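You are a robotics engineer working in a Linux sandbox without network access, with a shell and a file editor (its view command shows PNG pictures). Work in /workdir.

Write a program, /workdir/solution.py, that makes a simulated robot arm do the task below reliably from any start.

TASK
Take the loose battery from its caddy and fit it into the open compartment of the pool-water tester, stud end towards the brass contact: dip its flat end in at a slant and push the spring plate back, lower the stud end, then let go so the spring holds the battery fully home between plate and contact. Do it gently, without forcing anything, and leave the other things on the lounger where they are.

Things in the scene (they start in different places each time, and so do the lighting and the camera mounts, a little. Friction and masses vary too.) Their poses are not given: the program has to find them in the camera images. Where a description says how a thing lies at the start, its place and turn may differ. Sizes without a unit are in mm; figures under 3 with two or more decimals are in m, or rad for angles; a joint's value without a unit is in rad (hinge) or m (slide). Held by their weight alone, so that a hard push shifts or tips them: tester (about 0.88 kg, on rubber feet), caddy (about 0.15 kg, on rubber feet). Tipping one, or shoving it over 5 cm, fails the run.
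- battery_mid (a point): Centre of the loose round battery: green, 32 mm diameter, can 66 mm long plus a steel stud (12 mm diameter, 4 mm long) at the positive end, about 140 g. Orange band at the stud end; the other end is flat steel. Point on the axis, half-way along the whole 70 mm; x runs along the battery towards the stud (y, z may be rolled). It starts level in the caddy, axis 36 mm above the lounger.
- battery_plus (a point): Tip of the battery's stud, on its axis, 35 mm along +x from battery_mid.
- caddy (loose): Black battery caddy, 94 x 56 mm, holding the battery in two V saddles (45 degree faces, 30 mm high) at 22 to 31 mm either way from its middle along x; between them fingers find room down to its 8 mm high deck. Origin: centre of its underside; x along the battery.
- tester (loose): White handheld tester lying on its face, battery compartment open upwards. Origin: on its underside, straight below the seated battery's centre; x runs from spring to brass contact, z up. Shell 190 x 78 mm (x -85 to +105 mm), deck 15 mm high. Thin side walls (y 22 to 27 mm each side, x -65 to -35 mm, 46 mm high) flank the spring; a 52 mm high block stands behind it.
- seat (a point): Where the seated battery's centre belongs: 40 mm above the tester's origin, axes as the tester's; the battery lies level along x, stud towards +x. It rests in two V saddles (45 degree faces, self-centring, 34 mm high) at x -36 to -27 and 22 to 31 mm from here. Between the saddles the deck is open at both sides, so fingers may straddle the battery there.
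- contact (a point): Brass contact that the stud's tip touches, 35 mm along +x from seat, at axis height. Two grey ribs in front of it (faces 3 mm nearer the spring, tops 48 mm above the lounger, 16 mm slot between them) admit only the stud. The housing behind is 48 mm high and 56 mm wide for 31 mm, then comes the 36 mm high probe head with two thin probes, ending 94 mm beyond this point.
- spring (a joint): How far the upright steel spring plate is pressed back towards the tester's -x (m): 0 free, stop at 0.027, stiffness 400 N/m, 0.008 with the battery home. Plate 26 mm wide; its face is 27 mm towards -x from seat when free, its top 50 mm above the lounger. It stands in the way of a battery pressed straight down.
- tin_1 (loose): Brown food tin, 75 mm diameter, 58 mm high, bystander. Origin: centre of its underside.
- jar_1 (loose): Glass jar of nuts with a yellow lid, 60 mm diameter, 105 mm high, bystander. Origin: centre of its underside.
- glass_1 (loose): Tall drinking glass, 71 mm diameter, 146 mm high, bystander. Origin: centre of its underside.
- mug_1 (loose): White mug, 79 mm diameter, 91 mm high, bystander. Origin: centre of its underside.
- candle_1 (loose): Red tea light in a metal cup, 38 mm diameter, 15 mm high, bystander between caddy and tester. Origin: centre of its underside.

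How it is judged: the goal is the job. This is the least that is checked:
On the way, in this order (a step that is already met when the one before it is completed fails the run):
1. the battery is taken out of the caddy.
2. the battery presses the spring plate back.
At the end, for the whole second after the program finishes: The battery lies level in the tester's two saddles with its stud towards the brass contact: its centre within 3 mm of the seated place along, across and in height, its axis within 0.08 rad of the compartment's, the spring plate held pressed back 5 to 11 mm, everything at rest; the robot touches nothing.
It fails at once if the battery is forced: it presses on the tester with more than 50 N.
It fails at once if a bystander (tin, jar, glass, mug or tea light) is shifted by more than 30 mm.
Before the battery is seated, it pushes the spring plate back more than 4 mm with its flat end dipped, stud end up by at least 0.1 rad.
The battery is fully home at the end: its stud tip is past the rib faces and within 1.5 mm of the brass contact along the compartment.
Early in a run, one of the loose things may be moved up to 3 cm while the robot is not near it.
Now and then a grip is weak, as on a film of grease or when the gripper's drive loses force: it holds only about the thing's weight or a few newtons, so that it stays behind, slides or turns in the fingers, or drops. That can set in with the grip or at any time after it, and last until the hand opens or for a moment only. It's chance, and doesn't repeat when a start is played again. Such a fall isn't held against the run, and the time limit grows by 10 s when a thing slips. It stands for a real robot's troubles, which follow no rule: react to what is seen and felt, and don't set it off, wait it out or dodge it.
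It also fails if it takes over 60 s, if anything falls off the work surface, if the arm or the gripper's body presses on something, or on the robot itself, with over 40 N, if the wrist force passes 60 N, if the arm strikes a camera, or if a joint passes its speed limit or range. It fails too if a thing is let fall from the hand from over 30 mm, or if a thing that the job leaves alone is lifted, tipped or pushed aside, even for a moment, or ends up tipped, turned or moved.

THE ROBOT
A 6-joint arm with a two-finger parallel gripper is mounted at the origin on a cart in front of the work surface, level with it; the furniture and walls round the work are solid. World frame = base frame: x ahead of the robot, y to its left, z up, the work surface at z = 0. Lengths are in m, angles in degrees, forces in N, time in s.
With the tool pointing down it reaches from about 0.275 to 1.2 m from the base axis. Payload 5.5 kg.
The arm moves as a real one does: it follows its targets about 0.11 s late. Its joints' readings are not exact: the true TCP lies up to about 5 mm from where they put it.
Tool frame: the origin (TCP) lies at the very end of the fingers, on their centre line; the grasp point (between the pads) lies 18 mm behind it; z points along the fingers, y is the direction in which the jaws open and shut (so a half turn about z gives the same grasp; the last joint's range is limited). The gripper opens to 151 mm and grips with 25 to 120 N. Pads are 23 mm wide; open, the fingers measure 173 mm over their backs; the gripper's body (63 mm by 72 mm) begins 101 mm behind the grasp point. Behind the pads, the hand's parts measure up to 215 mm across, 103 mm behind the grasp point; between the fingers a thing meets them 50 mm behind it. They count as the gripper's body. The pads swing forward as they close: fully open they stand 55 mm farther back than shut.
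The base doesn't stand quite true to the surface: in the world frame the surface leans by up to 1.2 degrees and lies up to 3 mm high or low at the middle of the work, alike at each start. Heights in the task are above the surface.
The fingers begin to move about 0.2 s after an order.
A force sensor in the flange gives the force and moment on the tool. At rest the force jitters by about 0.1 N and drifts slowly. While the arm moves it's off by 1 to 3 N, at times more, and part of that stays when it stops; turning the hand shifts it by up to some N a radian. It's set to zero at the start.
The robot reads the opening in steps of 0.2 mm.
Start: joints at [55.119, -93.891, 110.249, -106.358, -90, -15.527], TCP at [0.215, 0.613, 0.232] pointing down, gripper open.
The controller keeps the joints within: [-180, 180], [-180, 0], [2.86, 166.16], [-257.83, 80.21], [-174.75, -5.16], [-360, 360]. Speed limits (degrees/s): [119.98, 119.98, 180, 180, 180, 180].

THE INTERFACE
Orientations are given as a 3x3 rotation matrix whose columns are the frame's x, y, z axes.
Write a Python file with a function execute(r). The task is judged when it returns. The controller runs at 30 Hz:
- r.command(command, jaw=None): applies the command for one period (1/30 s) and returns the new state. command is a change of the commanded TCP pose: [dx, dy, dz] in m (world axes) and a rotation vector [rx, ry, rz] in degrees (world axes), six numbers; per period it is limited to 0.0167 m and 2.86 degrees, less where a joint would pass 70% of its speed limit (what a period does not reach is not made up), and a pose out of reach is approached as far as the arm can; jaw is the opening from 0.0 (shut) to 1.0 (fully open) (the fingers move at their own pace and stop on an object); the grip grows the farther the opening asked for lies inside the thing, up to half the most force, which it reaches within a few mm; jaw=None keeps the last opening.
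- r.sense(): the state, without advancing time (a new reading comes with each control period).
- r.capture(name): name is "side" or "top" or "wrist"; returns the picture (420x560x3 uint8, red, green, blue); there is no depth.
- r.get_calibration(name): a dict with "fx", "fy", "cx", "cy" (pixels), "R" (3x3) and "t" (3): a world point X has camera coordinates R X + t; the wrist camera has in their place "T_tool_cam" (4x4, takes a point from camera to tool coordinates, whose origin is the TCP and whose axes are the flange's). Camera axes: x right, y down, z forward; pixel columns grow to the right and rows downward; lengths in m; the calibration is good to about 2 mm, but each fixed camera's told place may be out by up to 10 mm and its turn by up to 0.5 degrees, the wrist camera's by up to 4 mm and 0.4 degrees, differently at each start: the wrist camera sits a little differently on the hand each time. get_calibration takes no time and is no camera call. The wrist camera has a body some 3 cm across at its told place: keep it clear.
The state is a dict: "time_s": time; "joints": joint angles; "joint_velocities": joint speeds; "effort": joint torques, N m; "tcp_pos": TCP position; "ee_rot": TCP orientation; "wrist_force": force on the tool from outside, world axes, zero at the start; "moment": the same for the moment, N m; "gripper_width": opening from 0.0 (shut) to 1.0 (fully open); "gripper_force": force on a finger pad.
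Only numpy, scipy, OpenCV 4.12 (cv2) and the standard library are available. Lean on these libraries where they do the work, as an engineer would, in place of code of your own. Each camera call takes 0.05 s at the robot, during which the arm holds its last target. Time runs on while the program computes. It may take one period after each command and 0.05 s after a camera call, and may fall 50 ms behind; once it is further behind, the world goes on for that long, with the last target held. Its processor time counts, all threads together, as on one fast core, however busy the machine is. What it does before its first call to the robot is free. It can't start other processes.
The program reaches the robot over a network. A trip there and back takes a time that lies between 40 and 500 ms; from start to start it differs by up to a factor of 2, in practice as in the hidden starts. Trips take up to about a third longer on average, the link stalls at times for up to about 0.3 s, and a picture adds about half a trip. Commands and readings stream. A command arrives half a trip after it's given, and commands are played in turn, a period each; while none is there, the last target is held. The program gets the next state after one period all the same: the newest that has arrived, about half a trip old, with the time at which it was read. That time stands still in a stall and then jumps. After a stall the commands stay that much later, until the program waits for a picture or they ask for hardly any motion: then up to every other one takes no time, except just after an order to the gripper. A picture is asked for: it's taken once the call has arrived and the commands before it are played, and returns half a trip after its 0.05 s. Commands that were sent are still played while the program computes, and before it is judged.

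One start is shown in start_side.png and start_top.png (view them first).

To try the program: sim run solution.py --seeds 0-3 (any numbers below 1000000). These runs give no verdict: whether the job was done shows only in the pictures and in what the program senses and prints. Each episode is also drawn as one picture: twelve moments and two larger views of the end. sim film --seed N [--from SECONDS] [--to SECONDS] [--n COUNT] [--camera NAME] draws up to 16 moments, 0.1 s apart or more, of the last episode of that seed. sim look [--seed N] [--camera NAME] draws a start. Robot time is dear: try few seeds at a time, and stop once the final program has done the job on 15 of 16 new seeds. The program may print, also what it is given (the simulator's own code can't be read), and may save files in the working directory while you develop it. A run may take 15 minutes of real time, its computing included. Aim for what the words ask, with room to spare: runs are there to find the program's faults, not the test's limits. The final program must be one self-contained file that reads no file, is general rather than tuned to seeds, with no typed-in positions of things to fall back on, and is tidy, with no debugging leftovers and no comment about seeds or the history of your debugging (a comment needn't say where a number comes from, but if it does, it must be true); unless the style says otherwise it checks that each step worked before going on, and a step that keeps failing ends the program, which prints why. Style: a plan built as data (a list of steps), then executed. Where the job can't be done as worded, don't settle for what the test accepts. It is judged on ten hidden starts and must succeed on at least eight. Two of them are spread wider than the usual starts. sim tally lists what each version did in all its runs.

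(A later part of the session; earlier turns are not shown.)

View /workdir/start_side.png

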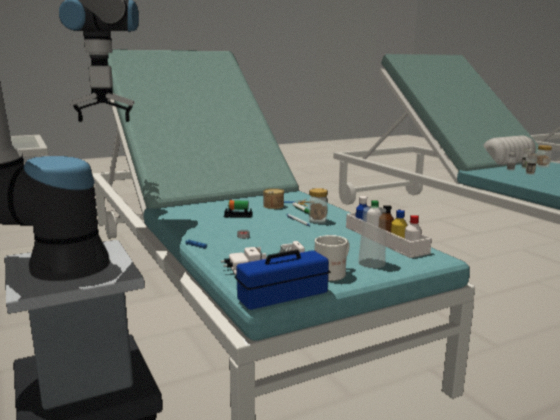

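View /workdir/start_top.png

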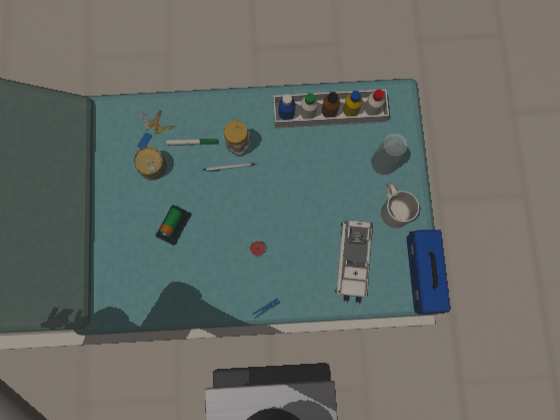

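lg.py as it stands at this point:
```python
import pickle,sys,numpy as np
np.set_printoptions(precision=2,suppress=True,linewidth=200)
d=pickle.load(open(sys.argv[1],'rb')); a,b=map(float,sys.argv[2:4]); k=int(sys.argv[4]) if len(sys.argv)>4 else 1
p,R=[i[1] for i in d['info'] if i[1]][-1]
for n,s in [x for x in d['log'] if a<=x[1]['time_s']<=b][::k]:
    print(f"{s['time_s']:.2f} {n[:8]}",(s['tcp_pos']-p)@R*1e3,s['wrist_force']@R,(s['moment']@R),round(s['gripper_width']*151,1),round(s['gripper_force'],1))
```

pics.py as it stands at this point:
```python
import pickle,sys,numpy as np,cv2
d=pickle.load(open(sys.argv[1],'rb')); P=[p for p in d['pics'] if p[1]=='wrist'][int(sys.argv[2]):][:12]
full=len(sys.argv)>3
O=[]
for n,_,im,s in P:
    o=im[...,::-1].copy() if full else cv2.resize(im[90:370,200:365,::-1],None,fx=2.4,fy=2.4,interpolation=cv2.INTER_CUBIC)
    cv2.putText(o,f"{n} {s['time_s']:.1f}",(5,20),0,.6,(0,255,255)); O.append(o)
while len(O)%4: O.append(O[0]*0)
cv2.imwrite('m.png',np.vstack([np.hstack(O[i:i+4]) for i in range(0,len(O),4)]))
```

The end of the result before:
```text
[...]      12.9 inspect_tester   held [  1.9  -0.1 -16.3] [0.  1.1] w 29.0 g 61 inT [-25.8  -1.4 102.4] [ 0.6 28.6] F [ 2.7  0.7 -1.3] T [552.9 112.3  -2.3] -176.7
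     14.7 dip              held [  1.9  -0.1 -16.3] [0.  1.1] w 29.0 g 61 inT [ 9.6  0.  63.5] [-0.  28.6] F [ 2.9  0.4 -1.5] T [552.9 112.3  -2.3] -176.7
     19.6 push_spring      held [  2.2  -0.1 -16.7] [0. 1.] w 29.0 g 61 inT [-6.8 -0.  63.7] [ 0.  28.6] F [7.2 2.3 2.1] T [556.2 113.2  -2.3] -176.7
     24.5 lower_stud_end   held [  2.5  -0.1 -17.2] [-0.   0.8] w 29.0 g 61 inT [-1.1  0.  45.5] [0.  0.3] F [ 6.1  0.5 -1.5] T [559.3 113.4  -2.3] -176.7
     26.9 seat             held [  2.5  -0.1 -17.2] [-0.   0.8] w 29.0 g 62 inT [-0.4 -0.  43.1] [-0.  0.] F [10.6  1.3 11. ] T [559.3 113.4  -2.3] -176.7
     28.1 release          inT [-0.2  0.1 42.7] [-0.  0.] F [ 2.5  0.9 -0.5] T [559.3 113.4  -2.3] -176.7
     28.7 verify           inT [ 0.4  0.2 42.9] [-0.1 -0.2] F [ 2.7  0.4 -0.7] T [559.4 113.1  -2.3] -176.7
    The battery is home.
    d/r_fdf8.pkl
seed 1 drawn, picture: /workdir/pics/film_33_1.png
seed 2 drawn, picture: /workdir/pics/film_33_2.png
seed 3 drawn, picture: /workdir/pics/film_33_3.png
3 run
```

```bash
cd /workdir; python3 lg.py d/r_02ba.pkl 14.8 27 5;  python3 pics.py d/r_02ba.pkl 3
```

View /workdir/m.png

```text
14.82 push_spr [22.11  0.3  45.99] [ -3.32 -10.52  -3.34] [ 0.07  1.85 -0.18] 29.2 60.5
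14.97 push_spr [22.07  0.3  45.95] [ -3.46 -10.69  -3.14] [ 0.07  1.83 -0.18] 29.2 60.5
15.13 push_spr [21.97  0.29 45.95] [ -3.29 -10.64  -3.03] [ 0.06  1.82 -0.17] 29.2 60.5
15.31 push_spr [20.74  0.28 45.96] [ -3.14 -10.91  -3.74] [ 0.06  1.82 -0.19] 29.2 60.5
15.47 push_spr [18.55  0.29 45.96] [ -2.94 -10.31  -3.17] [ 0.05  1.78 -0.19] 29.2 60.5
15.64 push_spr [15.41  0.29 45.94] [ -1.4  -10.52  -3.34] [ 0.09  1.32 -0.16] 29.2 60.5
15.82 push_spr [12.17  0.29 45.93] [ -0.48 -10.5   -3.07] [ 0.16  0.8  -0.16] 29.2 60.5
15.96 push_spr [ 9.58  0.29 45.92] [  0.65 -10.3   -1.79] [ 0.2   0.41 -0.11] 29.2 60.5
16.14 push_spr [ 7.12  0.29 45.91] [ 1.54 -9.92 -1.67] [ 0.26  0.03 -0.08] 29.2 60.5
16.31 push_spr [ 6.24  0.3  45.89] [  1.76 -10.08  -1.39] [ 0.3  -0.12 -0.07] 29.2 60.5
16.48 push_spr [ 6.19  0.32 45.9 ] [ 1.89 -9.74 -1.39] [ 0.39 -0.13 -0.03] 29.2 60.5
16.64 push_spr [ 6.11  0.25 45.9 ] [  0.78 -10.64  -1.57] [ 0.06  0.18 -0.17] 29.2 60.6
16.81 push_spr [ 6.1   0.25 45.9 ] [  1.07 -10.86  -1.52] [ 0.07  0.18 -0.17] 29.2 60.6
16.98 push_spr [ 6.09  0.25 45.91] [  1.05 -10.65  -1.71] [ 0.08  0.17 -0.18] 29.2 60.6
17.12 push_spr [ 6.09  0.25 45.9 ] [  1.13 -10.85  -1.48] [ 0.08  0.18 -0.17] 29.2 60.6
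17.30 push_spr [ 6.09  0.25 45.9 ] [  1.26 -10.95  -1.61] [ 0.07  0.19 -0.18] 29.2 60.6
17.68 push_spr [ 6.08  0.25 45.91] [  1.42 -10.73  -1.71] [ 0.09  0.17 -0.17] 29.2 60.6
17.85 push_spr [ 4.78 -0.02 46.1 ] [ 0.73 -9.76 -1.2 ] [ 0.42  0.01 -0.02] 29.2 60.6
18.02 push_spr [ 4.25 -0.13 46.16] [ 1.66 -9.75 -1.11] [ 0.41 -0.13 -0.02] 29.2 60.6
18.18 push_spr [ 4.27 -0.14 46.17] [ 1.71 -9.65 -1.09] [ 0.45 -0.09  0.01] 29.2 60.6
18.34 push_spr [ 4.27 -0.14 46.17] [ 1.47 -9.67 -1.23] [ 0.45 -0.1   0.  ] 29.2 60.6
18.52 push_spr [ 4.27 -0.14 46.17] [ 1.58 -9.56 -1.17] [ 0.45 -0.1  -0.  ] 29.2 60.6
18.68 push_spr [ 4.27 -0.14 46.17] [ 1.69 -9.59 -1.4 ] [ 0.46 -0.11  0.01] 29.2 60.6
18.84 push_spr [ 4.27 -0.14 46.17] [ 1.67 -9.72 -1.29] [ 0.46 -0.11  0.02] 29.2 60.6
19.22 push_spr [ 4.27 -0.14 46.17] [ 1.64 -9.42 -1.26] [ 0.46 -0.12  0.  ] 29.2 60.6
19.38 lower_st [ 4.28 -0.14 46.17] [ 1.71 -9.57 -1.17] [ 0.46 -0.11  0.  ] 29.2 60.6
19.54 lower_st [ 4.27 -0.11 46.07] [ 1.64 -9.19 -0.59] [ 0.46 -0.2   0.01] 29.2 60.7
19.71 lower_st [ 4.19 -0.11 45.6 ] [ 2.02 -9.18 -0.06] [ 0.5  -0.29  0.02] 29.2 60.7
19.88 lower_st [ 4.1  -0.11 44.89] [ 1.46 -9.08 -0.18] [ 0.51 -0.36  0.03] 29.2 60.7
20.04 lower_st [ 4.01 -0.12 44.13] [ 1.87 -9.62  0.19] [ 0.47 -0.42 -0.  ] 29.2 60.7
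20.22 lower_st [ 3.84 -0.13 43.24] [  1.67 -10.1    0.69] [ 0.4  -0.52 -0.04] 29.2 60.8
20.38 lower_st [ 3.69 -0.16 42.24] [ 1.53 -9.74  0.4 ] [ 0.34 -0.54 -0.08] 29.2 60.8
20.55 lower_st [ 3.42 -0.16 41.04] [ 1.58 -9.85  0.81] [ 0.24 -0.62 -0.12] 29.2 60.8
20.72 lower_st [ 3.13 -0.18 39.81] [ 1.82 -9.91  0.98] [ 0.2  -0.72 -0.13] 29.2 60.8
20.88 lower_st [ 2.78 -0.2  38.51] [ 2.41 -9.95  0.4 ] [ 0.15 -0.79 -0.17] 29.2 60.8
21.05 lower_st [ 2.39 -0.22 37.16] [  1.96 -10.27   0.67] [ 0.1  -0.86 -0.18] 29.2 60.8
21.22 lower_st [ 1.94 -0.23 35.82] [  2.17 -10.39   0.46] [ 0.09 -0.94 -0.17] 29.2 60.8
21.38 lower_st [ 1.44 -0.23 34.47] [  2.27 -10.22   0.52] [ 0.05 -1.03 -0.18] 29.2 60.8
21.55 lower_st [ 0.91 -0.24 33.17] [  2.18 -10.93   0.82] [ 0.05 -1.12 -0.19] 29.2 60.8
21.73 lower_st [ 0.34 -0.25 31.86] [  2.65 -10.16   1.09] [ 0.03 -1.2  -0.19] 29.2 60.8
21.88 lower_st [-0.17 -0.25 30.8 ] [  2.55 -10.26   0.62] [ 0.03 -1.28 -0.18] 29.2 60.8
22.05 lower_st [-0.75 -0.26 29.66] [  2.37 -10.17   0.37] [ 0.   -1.37 -0.2 ] 29.2 60.8
22.22 lower_st [-1.29 -0.26 28.68] [  2.48 -10.53   0.39] [ 0.02 -1.44 -0.19] 29.2 60.8
22.38 lower_st [-1.81 -0.26 27.83] [  2.86 -10.32   0.3 ] [ 0.04 -1.51 -0.2 ] 29.2 60.8
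22.55 lower_st [-2.24 -0.27 27.08] [  2.84 -10.52   0.13] [ 0.   -1.56 -0.19] 29.2 60.8
22.72 lower_st [-2.63 -0.28 26.46] [  3.   -10.43   0.1 ] [ 0.02 -1.62 -0.2 ] 29.2 60.8
22.88 lower_st [-2.74 -0.29 26.12] [  2.73 -10.69   0.1 ] [ 0.01 -1.65 -0.21] 29.2 60.8
23.05 lower_st [-2.92 -0.28 26.17] [  1.56 -11.06  -0.88] [-0.05 -1.21 -0.2 ] 29.2 60.7
23.21 lower_st [-2.93 -0.28 26.16] [  1.57 -11.03  -0.66] [-0.07 -1.22 -0.18] 29.2 60.7
23.38 lower_st [-2.94 -0.29 26.17] [  1.51 -10.99  -0.56] [-0.07 -1.23 -0.19] 29.2 60.7
23.55 lower_st [-2.94 -0.28 26.17] [  1.51 -10.96  -0.48] [-0.07 -1.21 -0.19] 29.2 60.7
23.72 lower_st [-2.93 -0.28 26.17] [  1.68 -10.94  -0.71] [-0.08 -1.23 -0.21] 29.2 60.7
24.12 seat [-2.94 -0.28 26.16] [  1.48 -10.89  -0.78] [-0.07 -1.22 -0.18] 29.2 60.7
24.27 seat [-2.92 -0.28 26.12] [  1.64 -10.86   0.23] [-0.05 -1.21 -0.19] 29.2 60.7
24.46 seat [-2.75 -0.26 25.45] [  0.   -10.82   0.18] [-0.05 -0.52 -0.19] 29.2 60.7
24.62 seat [-2.71 -0.24 25.16] [ -0.61 -10.87   0.09] [-0.07 -0.35 -0.21] 29.2 60.7
24.77 seat [-2.71 -0.24 25.14] [ -0.77 -10.74   0.24] [-0.05 -0.38 -0.21] 29.2 60.7
24.95 seat [-2.72 -0.23 24.79] [ -0.69 -10.76   0.12] [-0.03 -0.37 -0.2 ] 29.2 60.7
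25.11 seat [-2.71 -0.23 24.39] [ -0.84 -10.61   0.22] [-0.03 -0.37 -0.2 ] 29.2 60.7
25.27 seat [-2.71 -0.23 23.98] [ -0.72 -10.7    0.47] [-0.02 -0.36 -0.19] 29.2 60.7
25.46 seat [-2.73 -0.18 23.55] [ 0.35 -9.99  1.71] [ 0.22 -0.66 -0.22] 29.2 60.9
25.62 seat [-2.75 -0.1  23.22] [ 2.24 -9.64  4.8 ] [ 0.33 -1.36 -0.22] 29.2 61.3
25.77 release [-2.78 -0.08 23.  ] [  4.36 -10.09   9.25] [ 0.18 -2.17 -0.23] 29.2 61.8
25.96 release [-2.75 -0.11 23.32] [ 0.26 -9.59  1.24] [ 0.43 -0.67 -0.23] 29.2 61.0
26.11 release [-2.78 -0.2  23.31] [ -1.76 -10.66   0.25] [-0.05  0.01 -0.18] 39.4 0.0
26.28 release [-2.87 -0.2  23.37] [ -1.54 -10.85   0.05] [-0.05  0.01 -0.18] 46.0 0.0
26.44 release [-2.75 -0.23 23.9 ] [ -1.48 -10.71  -0.6 ] [-0.03  0.01 -0.18] 46.0 0.0
26.62 release [-2.69 -0.25 31.86] [ -1.73 -10.78  -1.27] [-0.03  0.01 -0.17] 46.0 0.0
26.78 release [-2.83 -0.21 46.45] [ -1.42 -10.78  -0.01] [-0.03  0.01 -0.18] 46.0 0.0
26.96 verify [-3.02 -0.18 61.3 ] [ -1.2  -11.1    1.38] [-0.04 -0.01 -0.18] 46.0 0.0
```

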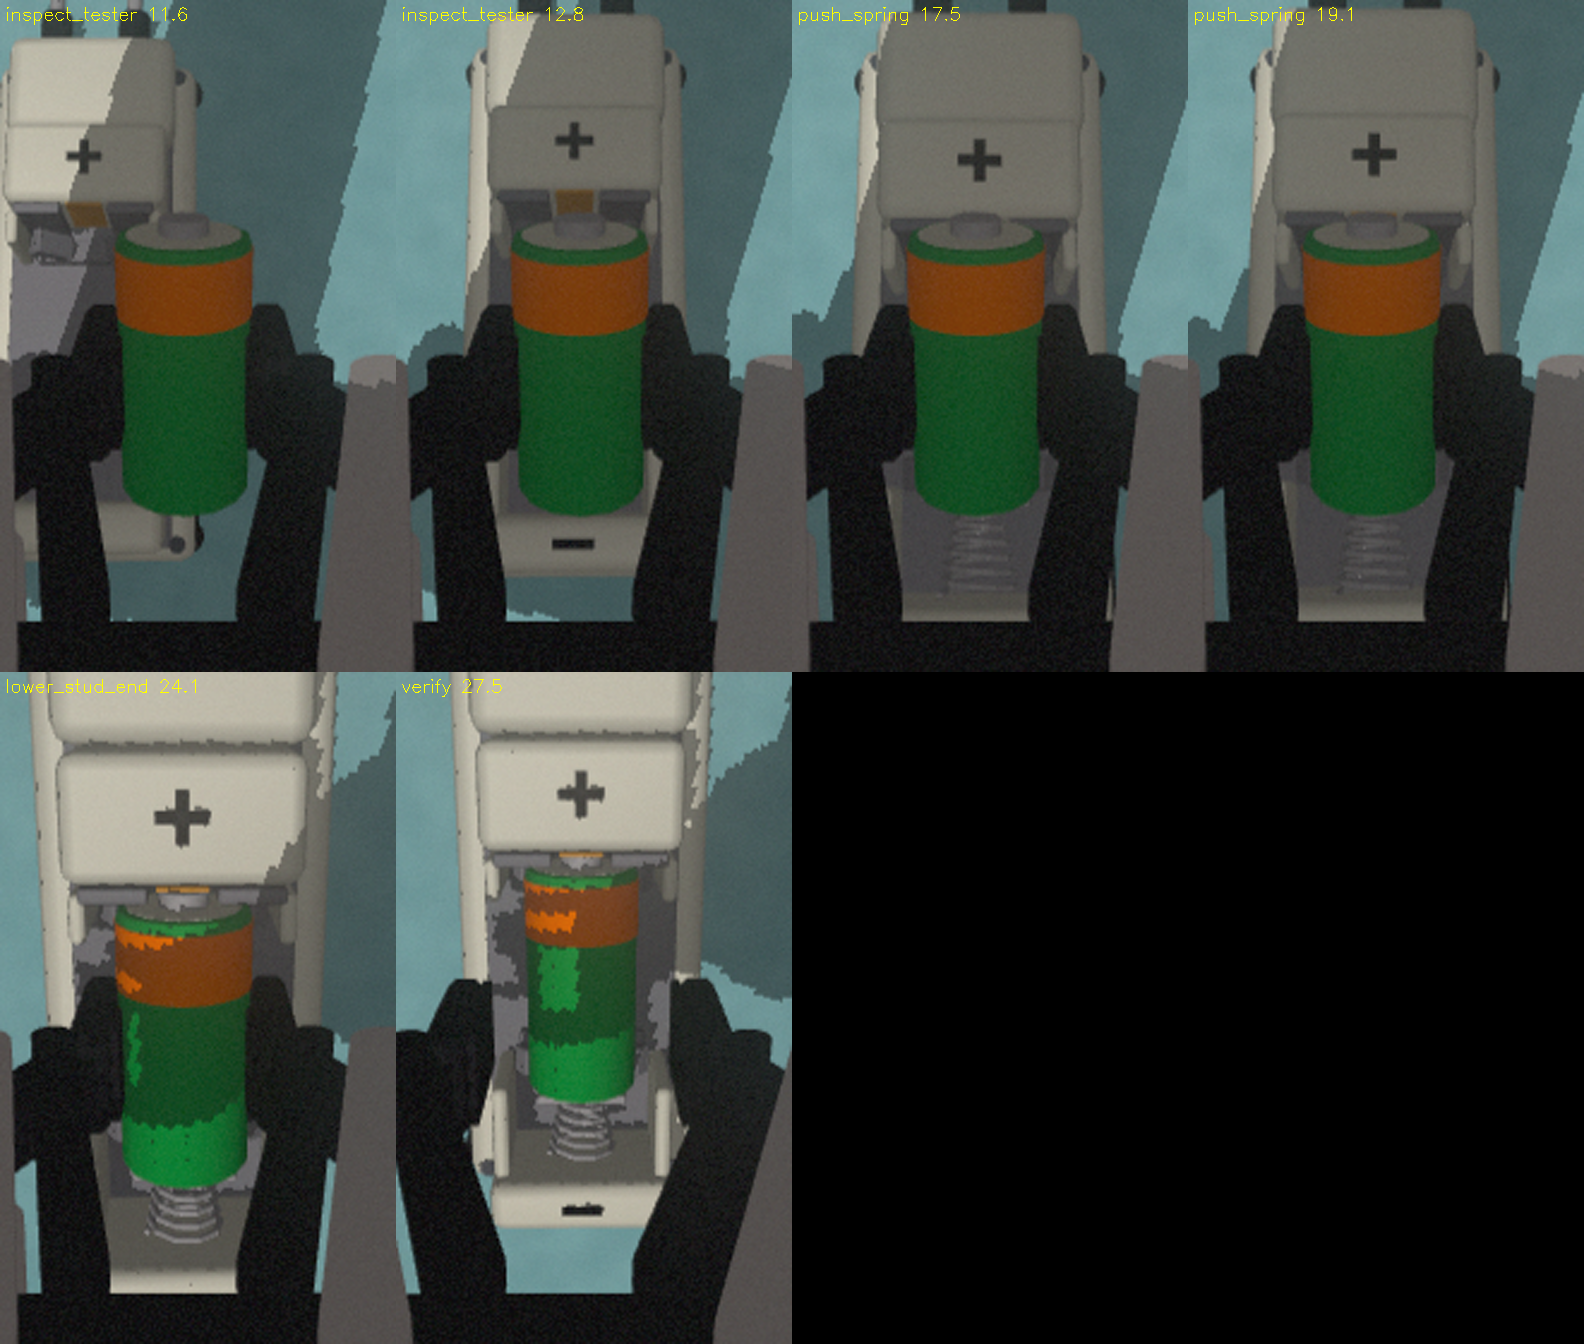

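```bash
cd /workdir; python3 lg.py d/r_fdf8.pkl 15 27.5 4 | cut -c1-90; python3 lg.py d/r_02ba.pkl 16.3 18.1 1 | cut -c1-90;python3 lg.py d/r_02ba.pkl 22.7 23.2 1 | cut -c1-90
```

```text
15.14 push_spr [22.93  0.33 48.46] [ 2.83  0.68 -1.17] [0.02 1.98 0.01] 29.0 60.7
15.30 push_spr [22.93  0.33 48.46] [ 2.8   0.74 -1.03] [0.02 1.97 0.04] 29.0 60.7
15.43 push_spr [22.73  0.3  48.46] [ 2.81  0.81 -1.15] [0.02 1.96 0.03] 29.0 60.7
15.57 push_spr [21.7   0.29 48.46] [ 2.81  0.9  -1.22] [0.02 1.95 0.02] 29.0 60.7
15.70 push_spr [19.85  0.31 48.46] [ 2.12  0.82 -1.28] [0.01 1.96 0.02] 29.0 60.7
15.82 push_spr [17.6   0.32 48.46] [ 3.57  1.02 -1.02] [0.02 1.62 0.02] 29.0 60.6
15.97 push_spr [14.77  0.31 48.45] [ 4.7   1.18 -0.49] [0.05 1.18 0.04] 29.0 60.6
16.08 push_spr [12.43  0.31 48.44] [ 5.94  0.71 -1.04] [0.08 0.83 0.06] 29.0 60.6
16.23 push_spr [ 9.8   0.3  48.42] [6.27 1.19 0.98] [0.11 0.4  0.07] 29.0 60.7
16.37 push_spr [ 8.1   0.31 48.42] [7.47 1.13 0.86] [0.15 0.13 0.08] 29.0 60.7
16.50 push_spr [ 7.14  0.28 48.41] [6.75 0.69 0.59] [0.01 0.42 0.02] 29.0 60.7
16.62 push_spr [ 6.91  0.3  48.43] [6.64 0.69 0.24] [0.03 0.5  0.04] 29.0 60.7
16.77 push_spr [ 6.91  0.3  48.42] [6.53 0.88 0.17] [0.09 0.48 0.07] 29.0 60.7
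16.90 push_spr [ 6.91  0.31 48.43] [6.52 0.96 0.26] [0.12 0.5  0.08] 29.0 60.7
17.03 push_spr [ 6.91  0.31 48.43] [6.59 0.84 0.25] [0.12 0.5  0.07] 29.0 60.7
17.16 push_spr [ 6.9   0.32 48.42] [6.6  0.95 0.29] [0.12 0.5  0.08] 29.0 60.7
17.29 push_spr [ 6.91  0.31 48.43] [6.66 0.92 0.15] [0.12 0.5  0.07] 29.0 60.7
17.41 push_spr [ 6.9   0.31 48.43] [6.64 0.92 0.35] [0.13 0.51 0.06] 29.0 60.7
17.86 push_spr [ 6.9   0.31 48.43] [6.6  1.04 0.37] [0.12 0.48 0.07] 29.0 60.7
18.00 push_spr [ 6.8   0.29 48.42] [6.73 1.16 0.31] [0.21 0.43 0.1 ] 29.0 60.7
18.12 push_spr [ 5.42 -0.   48.34] [7.23 2.03 1.37] [0.37 0.13 0.21] 29.0 60.8
18.24 push_spr [ 4.01 -0.31 48.25] [6.95 2.05 1.84] [ 0.41 -0.1   0.22] 29.0 60.8
18.36 push_spr [ 3.76 -0.37 48.22] [7.3  1.92 2.06] [ 0.44 -0.18  0.24] 29.0 60.8
18.49 push_spr [ 3.74 -0.38 48.23] [7.32 2.34 2.06] [ 0.43 -0.18  0.23] 29.0 60.8
18.65 push_spr [ 3.75 -0.38 48.22] [7.24 2.18 1.94] [ 0.43 -0.18  0.22] 29.0 60.8
18.79 push_spr [ 3.74 -0.38 48.23] [7.32 2.06 1.83] [ 0.45 -0.17  0.24] 29.0 60.8
18.93 push_spr [ 3.75 -0.38 48.22] [7.37 2.1  1.95] [ 0.46 -0.17  0.25] 29.0 60.8
19.06 push_spr [ 3.75 -0.38 48.23] [7.31 2.39 1.99] [ 0.46 -0.18  0.24] 29.0 60.8
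19.19 push_spr [ 3.75 -0.38 48.23] [7.45 2.12 1.9 ] [ 0.45 -0.18  0.24] 29.0 60.8
19.58 push_spr [ 3.74 -0.38 48.22] [7.36 2.19 1.83] [ 0.45 -0.18  0.23] 29.0 60.8
19.72 lower_st [ 3.75 -0.38 48.22] [7.14 2.16 1.98] [ 0.46 -0.18  0.24] 29.0 60.8
19.85 lower_st [ 3.74 -0.38 48.23] [7.31 2.42 1.94] [ 0.46 -0.18  0.24] 29.0 60.8
19.99 lower_st [ 3.69 -0.36 48.09] [7.1  1.36 3.14] [ 0.27 -0.35  0.16] 29.0 60.9
20.12 lower_st [ 3.62 -0.37 47.69] [7.62 1.45 2.84] [ 0.23 -0.41  0.14] 29.0 60.9
20.25 lower_st [ 3.62 -0.39 47.21] [7.74 1.7  2.85] [ 0.24 -0.42  0.14] 29.0 60.9
20.37 lower_st [ 3.58 -0.39 46.68] [7.88 1.11 2.86] [ 0.24 -0.46  0.13] 29.0 60.9
20.50 lower_st [ 3.52 -0.4  46.  ] [7.66 1.19 2.82] [ 0.22 -0.48  0.11] 29.0 60.9
20.63 lower_st [ 3.45 -0.41 45.24] [7.36 1.04 2.19] [ 0.17 -0.47  0.08] 29.0 60.9
20.77 lower_st [ 3.42 -0.43 44.38] [8.21 1.24 1.98] [ 0.16 -0.54  0.08] 29.0 60.9
20.91 lower_st [ 3.21 -0.43 43.45] [7.15 1.06 2.34] [ 0.17 -0.57  0.08] 29.0 60.9
21.05 lower_st [ 3.06 -0.44 42.53] [7.6  0.84 1.93] [ 0.12 -0.62  0.04] 29.0 60.9
21.19 lower_st [ 2.85 -0.44 41.46] [7.16 0.45 1.83] [ 0.1  -0.68  0.04] 29.0 60.9
21.32 lower_st [ 2.65 -0.45 40.47] [7.35 0.55 1.53] [ 0.09 -0.75  0.02] 29.0 60.9
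21.44 lower_st [ 2.4  -0.45 39.47] [7.63 0.4  1.53] [ 0.08 -0.79  0.03] 29.0 60.9
21.57 lower_st [ 2.12 -0.46 38.37] [7.88 0.53 1.41] [ 0.07 -0.86  0.02] 29.0 60.9
21.72 lower_st [ 1.78 -0.46 37.21] [7.27 0.83 1.98] [ 0.07 -0.93  0.01] 29.0 60.9
21.86 lower_st [ 1.41 -0.46 36.06] [6.98 0.53 0.96] [ 0.06 -1.    0.01] 29.0 60.9
21.97 lower_st [ 1.05 -0.47 35.21] [6.59 0.21 0.31] [ 0.01 -0.67  0.01] 29.0 60.9
22.12 lower_st [ 0.51 -0.47 34.1 ] [ 6.47  1.24 -0.22] [ 0.04 -0.71  0.02] 29.0 60.8
22.25 lower_st [ 0.15 -0.46 33.11] [ 6.78  0.35 -0.13] [ 0.04 -0.85  0.01] 29.0 60.8
22.37 lower_st [-0.2  -0.47 32.29] [ 6.8   0.31 -0.26] [ 0.05 -0.91  0.01] 29.0 60.8
22.48 lower_st [-0.55 -0.47 31.52] [7.12 0.76 0.18] [ 0.06 -0.97 -0.  ] 29.0 60.8
22.65 lower_st [-1.04 -0.47 30.52] [ 6.33  0.93 -0.05] [ 0.06 -1.05  0.01] 29.0 60.8
22.77 lower_st [-1.45 -0.46 29.89] [ 6.16  0.35 -0.92] [ 0.06 -1.12  0.01] 29.0 60.8
22.90 lower_st [-1.72 -0.47 29.24] [ 6.58  0.47 -0.79] [ 0.06 -1.16  0.01] 29.0 60.8
23.04 lower_st [-2.05 -0.48 28.64] [ 5.94  0.68 -0.93] [ 0.07 -1.21  0.  ] 29.0 60.8
23.19 lower_st [-2.36 -0.48 28.1 ] [ 6.22  0.41 -1.15] [ 0.06 -1.24  0.  ] 29.0 60.8
23.32 lower_st [-2.39 -0.49 27.87] [ 5.99  0.59 -1.07] [ 0.06 -1.27  0.  ] 29.0 60.8
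23.44 lower_st [-2.46 -0.49 27.87] [ 5.93  0.48 -1.32] [ 0.02 -1.27 -0.01] 29.0 60.8
23.57 lower_st [-2.48 -0.49 27.86] [ 6.13  0.48 -1.5 ] [ 0.02 -1.27  0.  ] 29.0 60.8
23.72 lower_st [-2.49 -0.49 27.87] [ 6.23  0.44 -1.48] [ 0.01 -1.28  0.01] 29.0 60.8
23.83 lower_st [-2.48 -0.49 27.86] [ 6.09  0.42 -1.41] [ 0.01 -1.27  0.01] 29.0 60.8
23.98 lower_st [-2.48 -0.49 27.86] [ 6.    0.64 -1.39] [ 0.01 -1.27  0.  ] 29.0 60.8
24.12 lower_st [-2.48 -0.49 27.86] [ 6.18  0.39 -1.31] [ 0.01 -1.27 -0.  ] 29.0 60.8
24.52 seat [-2.48 -0.49 27.86] [ 6.06  0.45 -1.34] [ 0.02 -1.27 -0.  ] 29.0 60.8
24.62 seat [-2.47 -0.49 27.85] [ 6.11  0.4  -1.29] [ 0.01 -1.27 -0.  ] 29.0 60.8
24.77 seat [-2.49 -0.48 27.75] [ 5.99  0.69 -0.97] [ 0.02 -1.25  0.01] 29.0 60.8
24.92 seat [-2.29 -0.49 27.  ] [ 6.17  0.53 -1.11] [ 0.04 -1.23  0.  ] 29.0 60.8
25.03 seat [-2.05 -0.49 26.25] [ 5.95  0.28 -0.97] [ 0.05 -1.2   0.  ] 29.0 60.8
25.17 seat [-2.05 -0.43 25.99] [6.41 0.93 0.31] [ 0.29 -1.27 -0.01] 29.0 60.9
25.29 seat [-2.07 -0.42 25.98] [6.32 0.74 0.45] [ 0.28 -1.31  0.  ] 29.0 60.9
25.45 seat [-2.07 -0.41 25.97] [6.46 0.9  0.43] [ 0.29 -1.32 -0.  ] 29.0 60.9
25.55 seat [-2.07 -0.41 25.97] [6.57 0.91 0.45] [ 0.27 -1.32 -0.01] 29.0 60.9
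25.70 seat [-2.07 -0.41 25.98] [6.59 0.97 0.38] [ 0.28 -1.33 -0.  ] 29.0 60.9
25.84 seat [-2.07 -0.42 25.97] [6.47 0.88 0.23] [ 0.28 -1.32 -0.01] 29.0 60.9
25.98 seat [-2.07 -0.42 25.97] [6.52 1.03 0.33] [ 0.28 -1.32 -0.01] 29.0 60.9
26.10 seat [-2.06 -0.42 25.97] [6.44 0.87 0.25] [ 0.28 -1.32 -0.01] 29.0 60.9
26.25 seat [-2.07 -0.41 25.97] [6.5  0.84 0.41] [ 0.28 -1.32 -0.  ] 29.0 60.9
26.38 seat [-2.07 -0.42 25.98] [6.52 0.9  0.37] [ 0.28 -1.31 -0.01] 29.0 60.9
26.52 seat [-2.08 -0.41 25.95] [6.69 1.07 0.5 ] [ 0.33 -1.32 -0.01] 29.0 61.0
26.64 seat [-2.14 -0.36 25.76] [7.05 1.51 1.95] [ 0.53 -1.49 -0.01] 29.0 61.2
26.77 seat [-2.24 -0.33 25.58] [9.03 1.52 7.08] [ 0.4  -2.29 -0.05] 29.0 61.7
26.89 release [-2.38 -0.32 25.47] [10.99  1.24 12.17] [ 0.28 -3.13 -0.03] 29.0 62.3
27.04 release [-2.43 -0.33 25.54] [8.3  1.46 6.51] [ 0.36 -2.04 -0.05] 29.0 61.9
27.18 release [-2.35 -0.34 25.76] [4.86 1.95 0.27] [ 0.48 -0.76 -0.01] 29.0 61.1
27.31 release [-2.33 -0.43 25.72] [ 3.17  0.6  -0.17] [ 0.03 -0.01  0.01] 37.8 0.0
27.41 release [-2.58 -0.41 25.88] [ 3.12  0.83 -0.33] [0.04 0.   0.01] 46.0 0.0
16.31 push_spr [ 6.24  0.3  45.89] [  1.76 -10.08  -1.39] [ 0.3  -0.12 -0.07] 29.2 60.5
16.33 push_spr [ 6.21  0.31 45.89] [  1.67 -10.01  -1.32] [ 0.31 -0.12 -0.06] 29.2 60.5
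16.36 push_spr [ 6.2   0.31 45.89] [ 1.8  -9.91 -1.43] [ 0.34 -0.13 -0.05] 29.2 60.5
16.42 push_spr [ 6.19  0.32 45.9 ] [ 1.72 -9.89 -1.44] [ 0.36 -0.14 -0.04] 29.2 60.5
16.45 push_spr [ 6.18  0.32 45.9 ] [ 1.75 -9.72 -1.42] [ 0.36 -0.14 -0.04] 29.2 60.5
16.48 push_spr [ 6.19  0.32 45.9 ] [ 1.89 -9.74 -1.39] [ 0.39 -0.13 -0.03] 29.2 60.5
16.51 push_spr [ 6.18  0.32 45.9 ] [ 1.9  -9.58 -1.41] [ 0.38 -0.13 -0.02] 29.2 60.5
16.53 push_spr [ 6.18  0.31 45.9 ] [  1.67 -10.37  -1.51] [ 0.22 -0.08 -0.09] 29.2 60.6
16.58 push_spr [ 6.16  0.27 45.89] [  1.31 -10.6   -1.56] [ 0.07  0.06 -0.17] 29.2 60.6
16.61 push_spr [ 6.14  0.26 45.9 ] [  1.19 -10.69  -1.52] [ 0.08  0.12 -0.19] 29.2 60.6
16.64 push_spr [ 6.11  0.25 45.9 ] [  0.78 -10.64  -1.57] [ 0.06  0.18 -0.17] 29.2 60.6
16.68 push_spr [ 6.09  0.25 45.91] [  1.14 -10.73  -1.74] [ 0.08  0.19 -0.18] 29.2 60.6
16.71 push_spr [ 6.09  0.24 45.91] [  1.01 -10.76  -1.73] [ 0.07  0.18 -0.17] 29.2 60.6
16.75 push_spr [ 6.09  0.25 45.91] [  1.18 -10.81  -1.36] [ 0.07  0.17 -0.17] 29.2 60.6
16.78 push_spr [ 6.09  0.25 45.91] [  1.26 -10.72  -1.64] [ 0.07  0.18 -0.17] 29.2 60.6
16.81 push_spr [ 6.1   0.25 45.9 ] [  1.07 -10.86  -1.52] [ 0.07  0.18 -0.17] 29.2 60.6
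16.84 push_spr [ 6.09  0.25 45.9 ] [  1.13 -10.65  -1.66] [ 0.07  0.19 -0.17] 29.2 60.6
16.88 push_spr [ 6.1   0.25 45.9 ] [  1.18 -10.63  -1.57] [ 0.07  0.18 -0.18] 29.2 60.6
16.91 push_spr [ 6.09  0.25 45.9 ] [  1.18 -10.67  -1.7 ] [ 0.08  0.18 -0.17] 29.2 60.6
16.95 push_spr [ 6.1   0.25 45.9 ] [  1.31 -10.61  -1.54] [ 0.07  0.18 -0.18] 29.2 60.6
16.98 push_spr [ 6.09  0.25 45.91] [  1.05 -10.65  -1.71] [ 0.08  0.17 -0.18] 29.2 60.6
17.01 push_spr [ 6.09  0.24 45.91] [  1.15 -10.7   -1.58] [ 0.08  0.19 -0.17] 29.2 60.6
17.04 push_spr [ 6.09  0.25 45.91] [  1.28 -10.56  -1.68] [ 0.08  0.18 -0.17] 29.2 60.6
17.07 push_spr [ 6.09  0.25 45.9 ] [  1.12 -10.53  -1.72] [ 0.07  0.2  -0.16] 29.2 60.6
17.09 push_spr [ 6.09  0.25 45.9 ] [  1.21 -10.62  -1.62] [ 0.06  0.17 -0.17] 29.2 60.6
17.12 push_spr [ 6.09  0.25 45.9 ] [  1.13 -10.85  -1.48] [ 0.08  0.18 -0.17] 29.2 60.6
17.17 push_spr [ 6.09  0.25 45.9 ] [  1.3  -10.49  -1.63] [ 0.07  0.16 -0.17] 29.2 60.6
17.20 push_spr [ 6.1   0.25 45.91] [  1.05 -10.56  -1.58] [ 0.07  0.2  -0.19] 29.2 60.6
17.24 push_spr [ 6.09  0.24 45.91] [  0.99 -10.73  -1.69] [ 0.07  0.18 -0.18] 29.2 60.6
17.27 push_spr [ 6.09  0.24 45.91] [  1.18 -10.86  -1.32] [ 0.07  0.18 -0.17] 29.2 60.6
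17.30 push_spr [ 6.09  0.25 45.9 ] [  1.26 -10.95  -1.61] [ 0.07  0.19 -0.18] 29.2 60.6
17.52 push_spr [ 6.09  0.24 45.91] [  1.03 -10.64  -1.61] [ 0.07  0.18 -0.17] 29.2 60.6
17.59 push_spr [ 6.09  0.24 45.91] [  0.99 -10.73  -1.55] [ 0.07  0.19 -0.17] 29.2 60.6
17.62 push_spr [ 6.09  0.25 45.91] [  1.14 -10.78  -1.64] [ 0.06  0.19 -0.17] 29.2 60.6
17.65 push_spr [ 6.09  0.24 45.91] [  1.18 -10.67  -1.64] [ 0.08  0.18 -0.17] 29.2 60.6
17.68 push_spr [ 6.08  0.25 45.91] [  1.42 -10.73  -1.71] [ 0.09  0.17 -0.17] 29.2 60.6
17.72 push_spr [ 6.05  0.23 45.92] [  1.27 -10.59  -1.73] [ 0.17  0.13 -0.14] 29.2 60.6
17.75 push_spr [ 5.9   0.18 45.95] [  1.46 -10.04  -1.54] [ 0.31  0.11 -0.07] 29.2 60.6
17.79 push_spr [ 5.47  0.11 46.01] [ 1.24 -9.92 -1.58] [ 0.37  0.06 -0.04] 29.2 60.6
17.82 push_spr [ 5.16  0.05 46.06] [ 1.21 -9.89 -1.71] [ 0.4   0.05 -0.03] 29.2 60.6
17.85 push_spr [ 4.78 -0.02 46.1 ] [ 0.73 -9.76 -1.2 ] [ 0.42  0.01 -0.02] 29.2 60.6
17.88 push_spr [ 4.52 -0.07 46.14] [ 0.92 -9.69 -0.98] [ 0.43 -0.05 -0.01] 29.2 60.6
17.92 push_spr [ 4.38 -0.1  46.15] [ 1.1  -9.6  -1.23] [ 0.46 -0.09 -0.  ] 29.2 60.6
17.95 push_spr [ 4.31 -0.12 46.15] [ 1.52 -9.67 -1.19] [ 0.46 -0.1   0.  ] 29.2 60.6
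17.98 push_spr [ 4.24 -0.12 46.16] [ 1.58 -9.69 -1.26] [ 0.44 -0.13 -0.  ] 29.2 60.6
18.02 push_spr [ 4.25 -0.13 46.16] [ 1.66 -9.75 -1.11] [ 0.41 -0.13 -0.02] 29.2 60.6
18.06 push_spr [ 4.27 -0.14 46.16] [ 1.44 -9.62 -1.12] [ 0.45 -0.12 -0.  ] 29.2 60.6
18.08 push_spr [ 4.27 -0.14 46.17] [ 1.53 -9.51 -1.17] [ 0.45 -0.11  0.01] 29.2 60.6
22.72 lower_st [-2.63 -0.28 26.46] [  3.   -10.43   0.1 ] [ 0.02 -1.62 -0.2 ] 29.2 60.8
22.75 lower_st [-2.7  -0.27 26.35] [  2.64 -10.4    0.09] [ 0.02 -1.63 -0.2 ] 29.2 60.8
22.78 lower_st [-2.73 -0.29 26.25] [  3.03 -10.43   0.29] [ 0.04 -1.67 -0.2 ] 29.2 60.8
22.82 lower_st [-2.71 -0.3  26.15] [  2.89 -10.3    0.14] [ 0.06 -1.67 -0.2 ] 29.2 60.8
22.85 lower_st [-2.72 -0.29 26.13] [  2.8  -10.29   0.01] [ 0.04 -1.66 -0.2 ] 29.2 60.8
22.88 lower_st [-2.74 -0.29 26.12] [  2.73 -10.69   0.1 ] [ 0.01 -1.65 -0.21] 29.2 60.8
22.90 lower_st [-2.76 -0.29 26.13] [  2.52 -10.7    0.12] [-0.05 -1.62 -0.18] 29.2 60.8
22.96 lower_st [-2.82 -0.29 26.14] [  2.11 -10.95  -0.14] [-0.07 -1.41 -0.2 ] 29.2 60.8
22.98 lower_st [-2.85 -0.29 26.15] [  1.83 -10.74  -0.31] [-0.06 -1.34 -0.19] 29.2 60.7
23.02 lower_st [-2.88 -0.29 26.16] [  1.54 -10.96  -0.65] [-0.08 -1.24 -0.19] 29.2 60.7
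23.05 lower_st [-2.92 -0.28 26.17] [  1.56 -11.06  -0.88] [-0.05 -1.21 -0.2 ] 29.2 60.7
23.07 lower_st [-2.93 -0.28 26.17] [  1.49 -11.18  -0.56] [-0.06 -1.21 -0.17] 29.2 60.7
23.12 lower_st [-2.93 -0.28 26.17] [  1.5  -10.86  -0.6 ] [-0.06 -1.23 -0.18] 29.2 60.7
23.16 lower_st [-2.93 -0.28 26.16] [  1.53 -10.8   -0.55] [-0.06 -1.21 -0.19] 29.2 60.7
23.18 lower_st [-2.94 -0.28 26.16] [  1.75 -10.92  -0.69] [-0.06 -1.22 -0.18] 29.2 60.7
```

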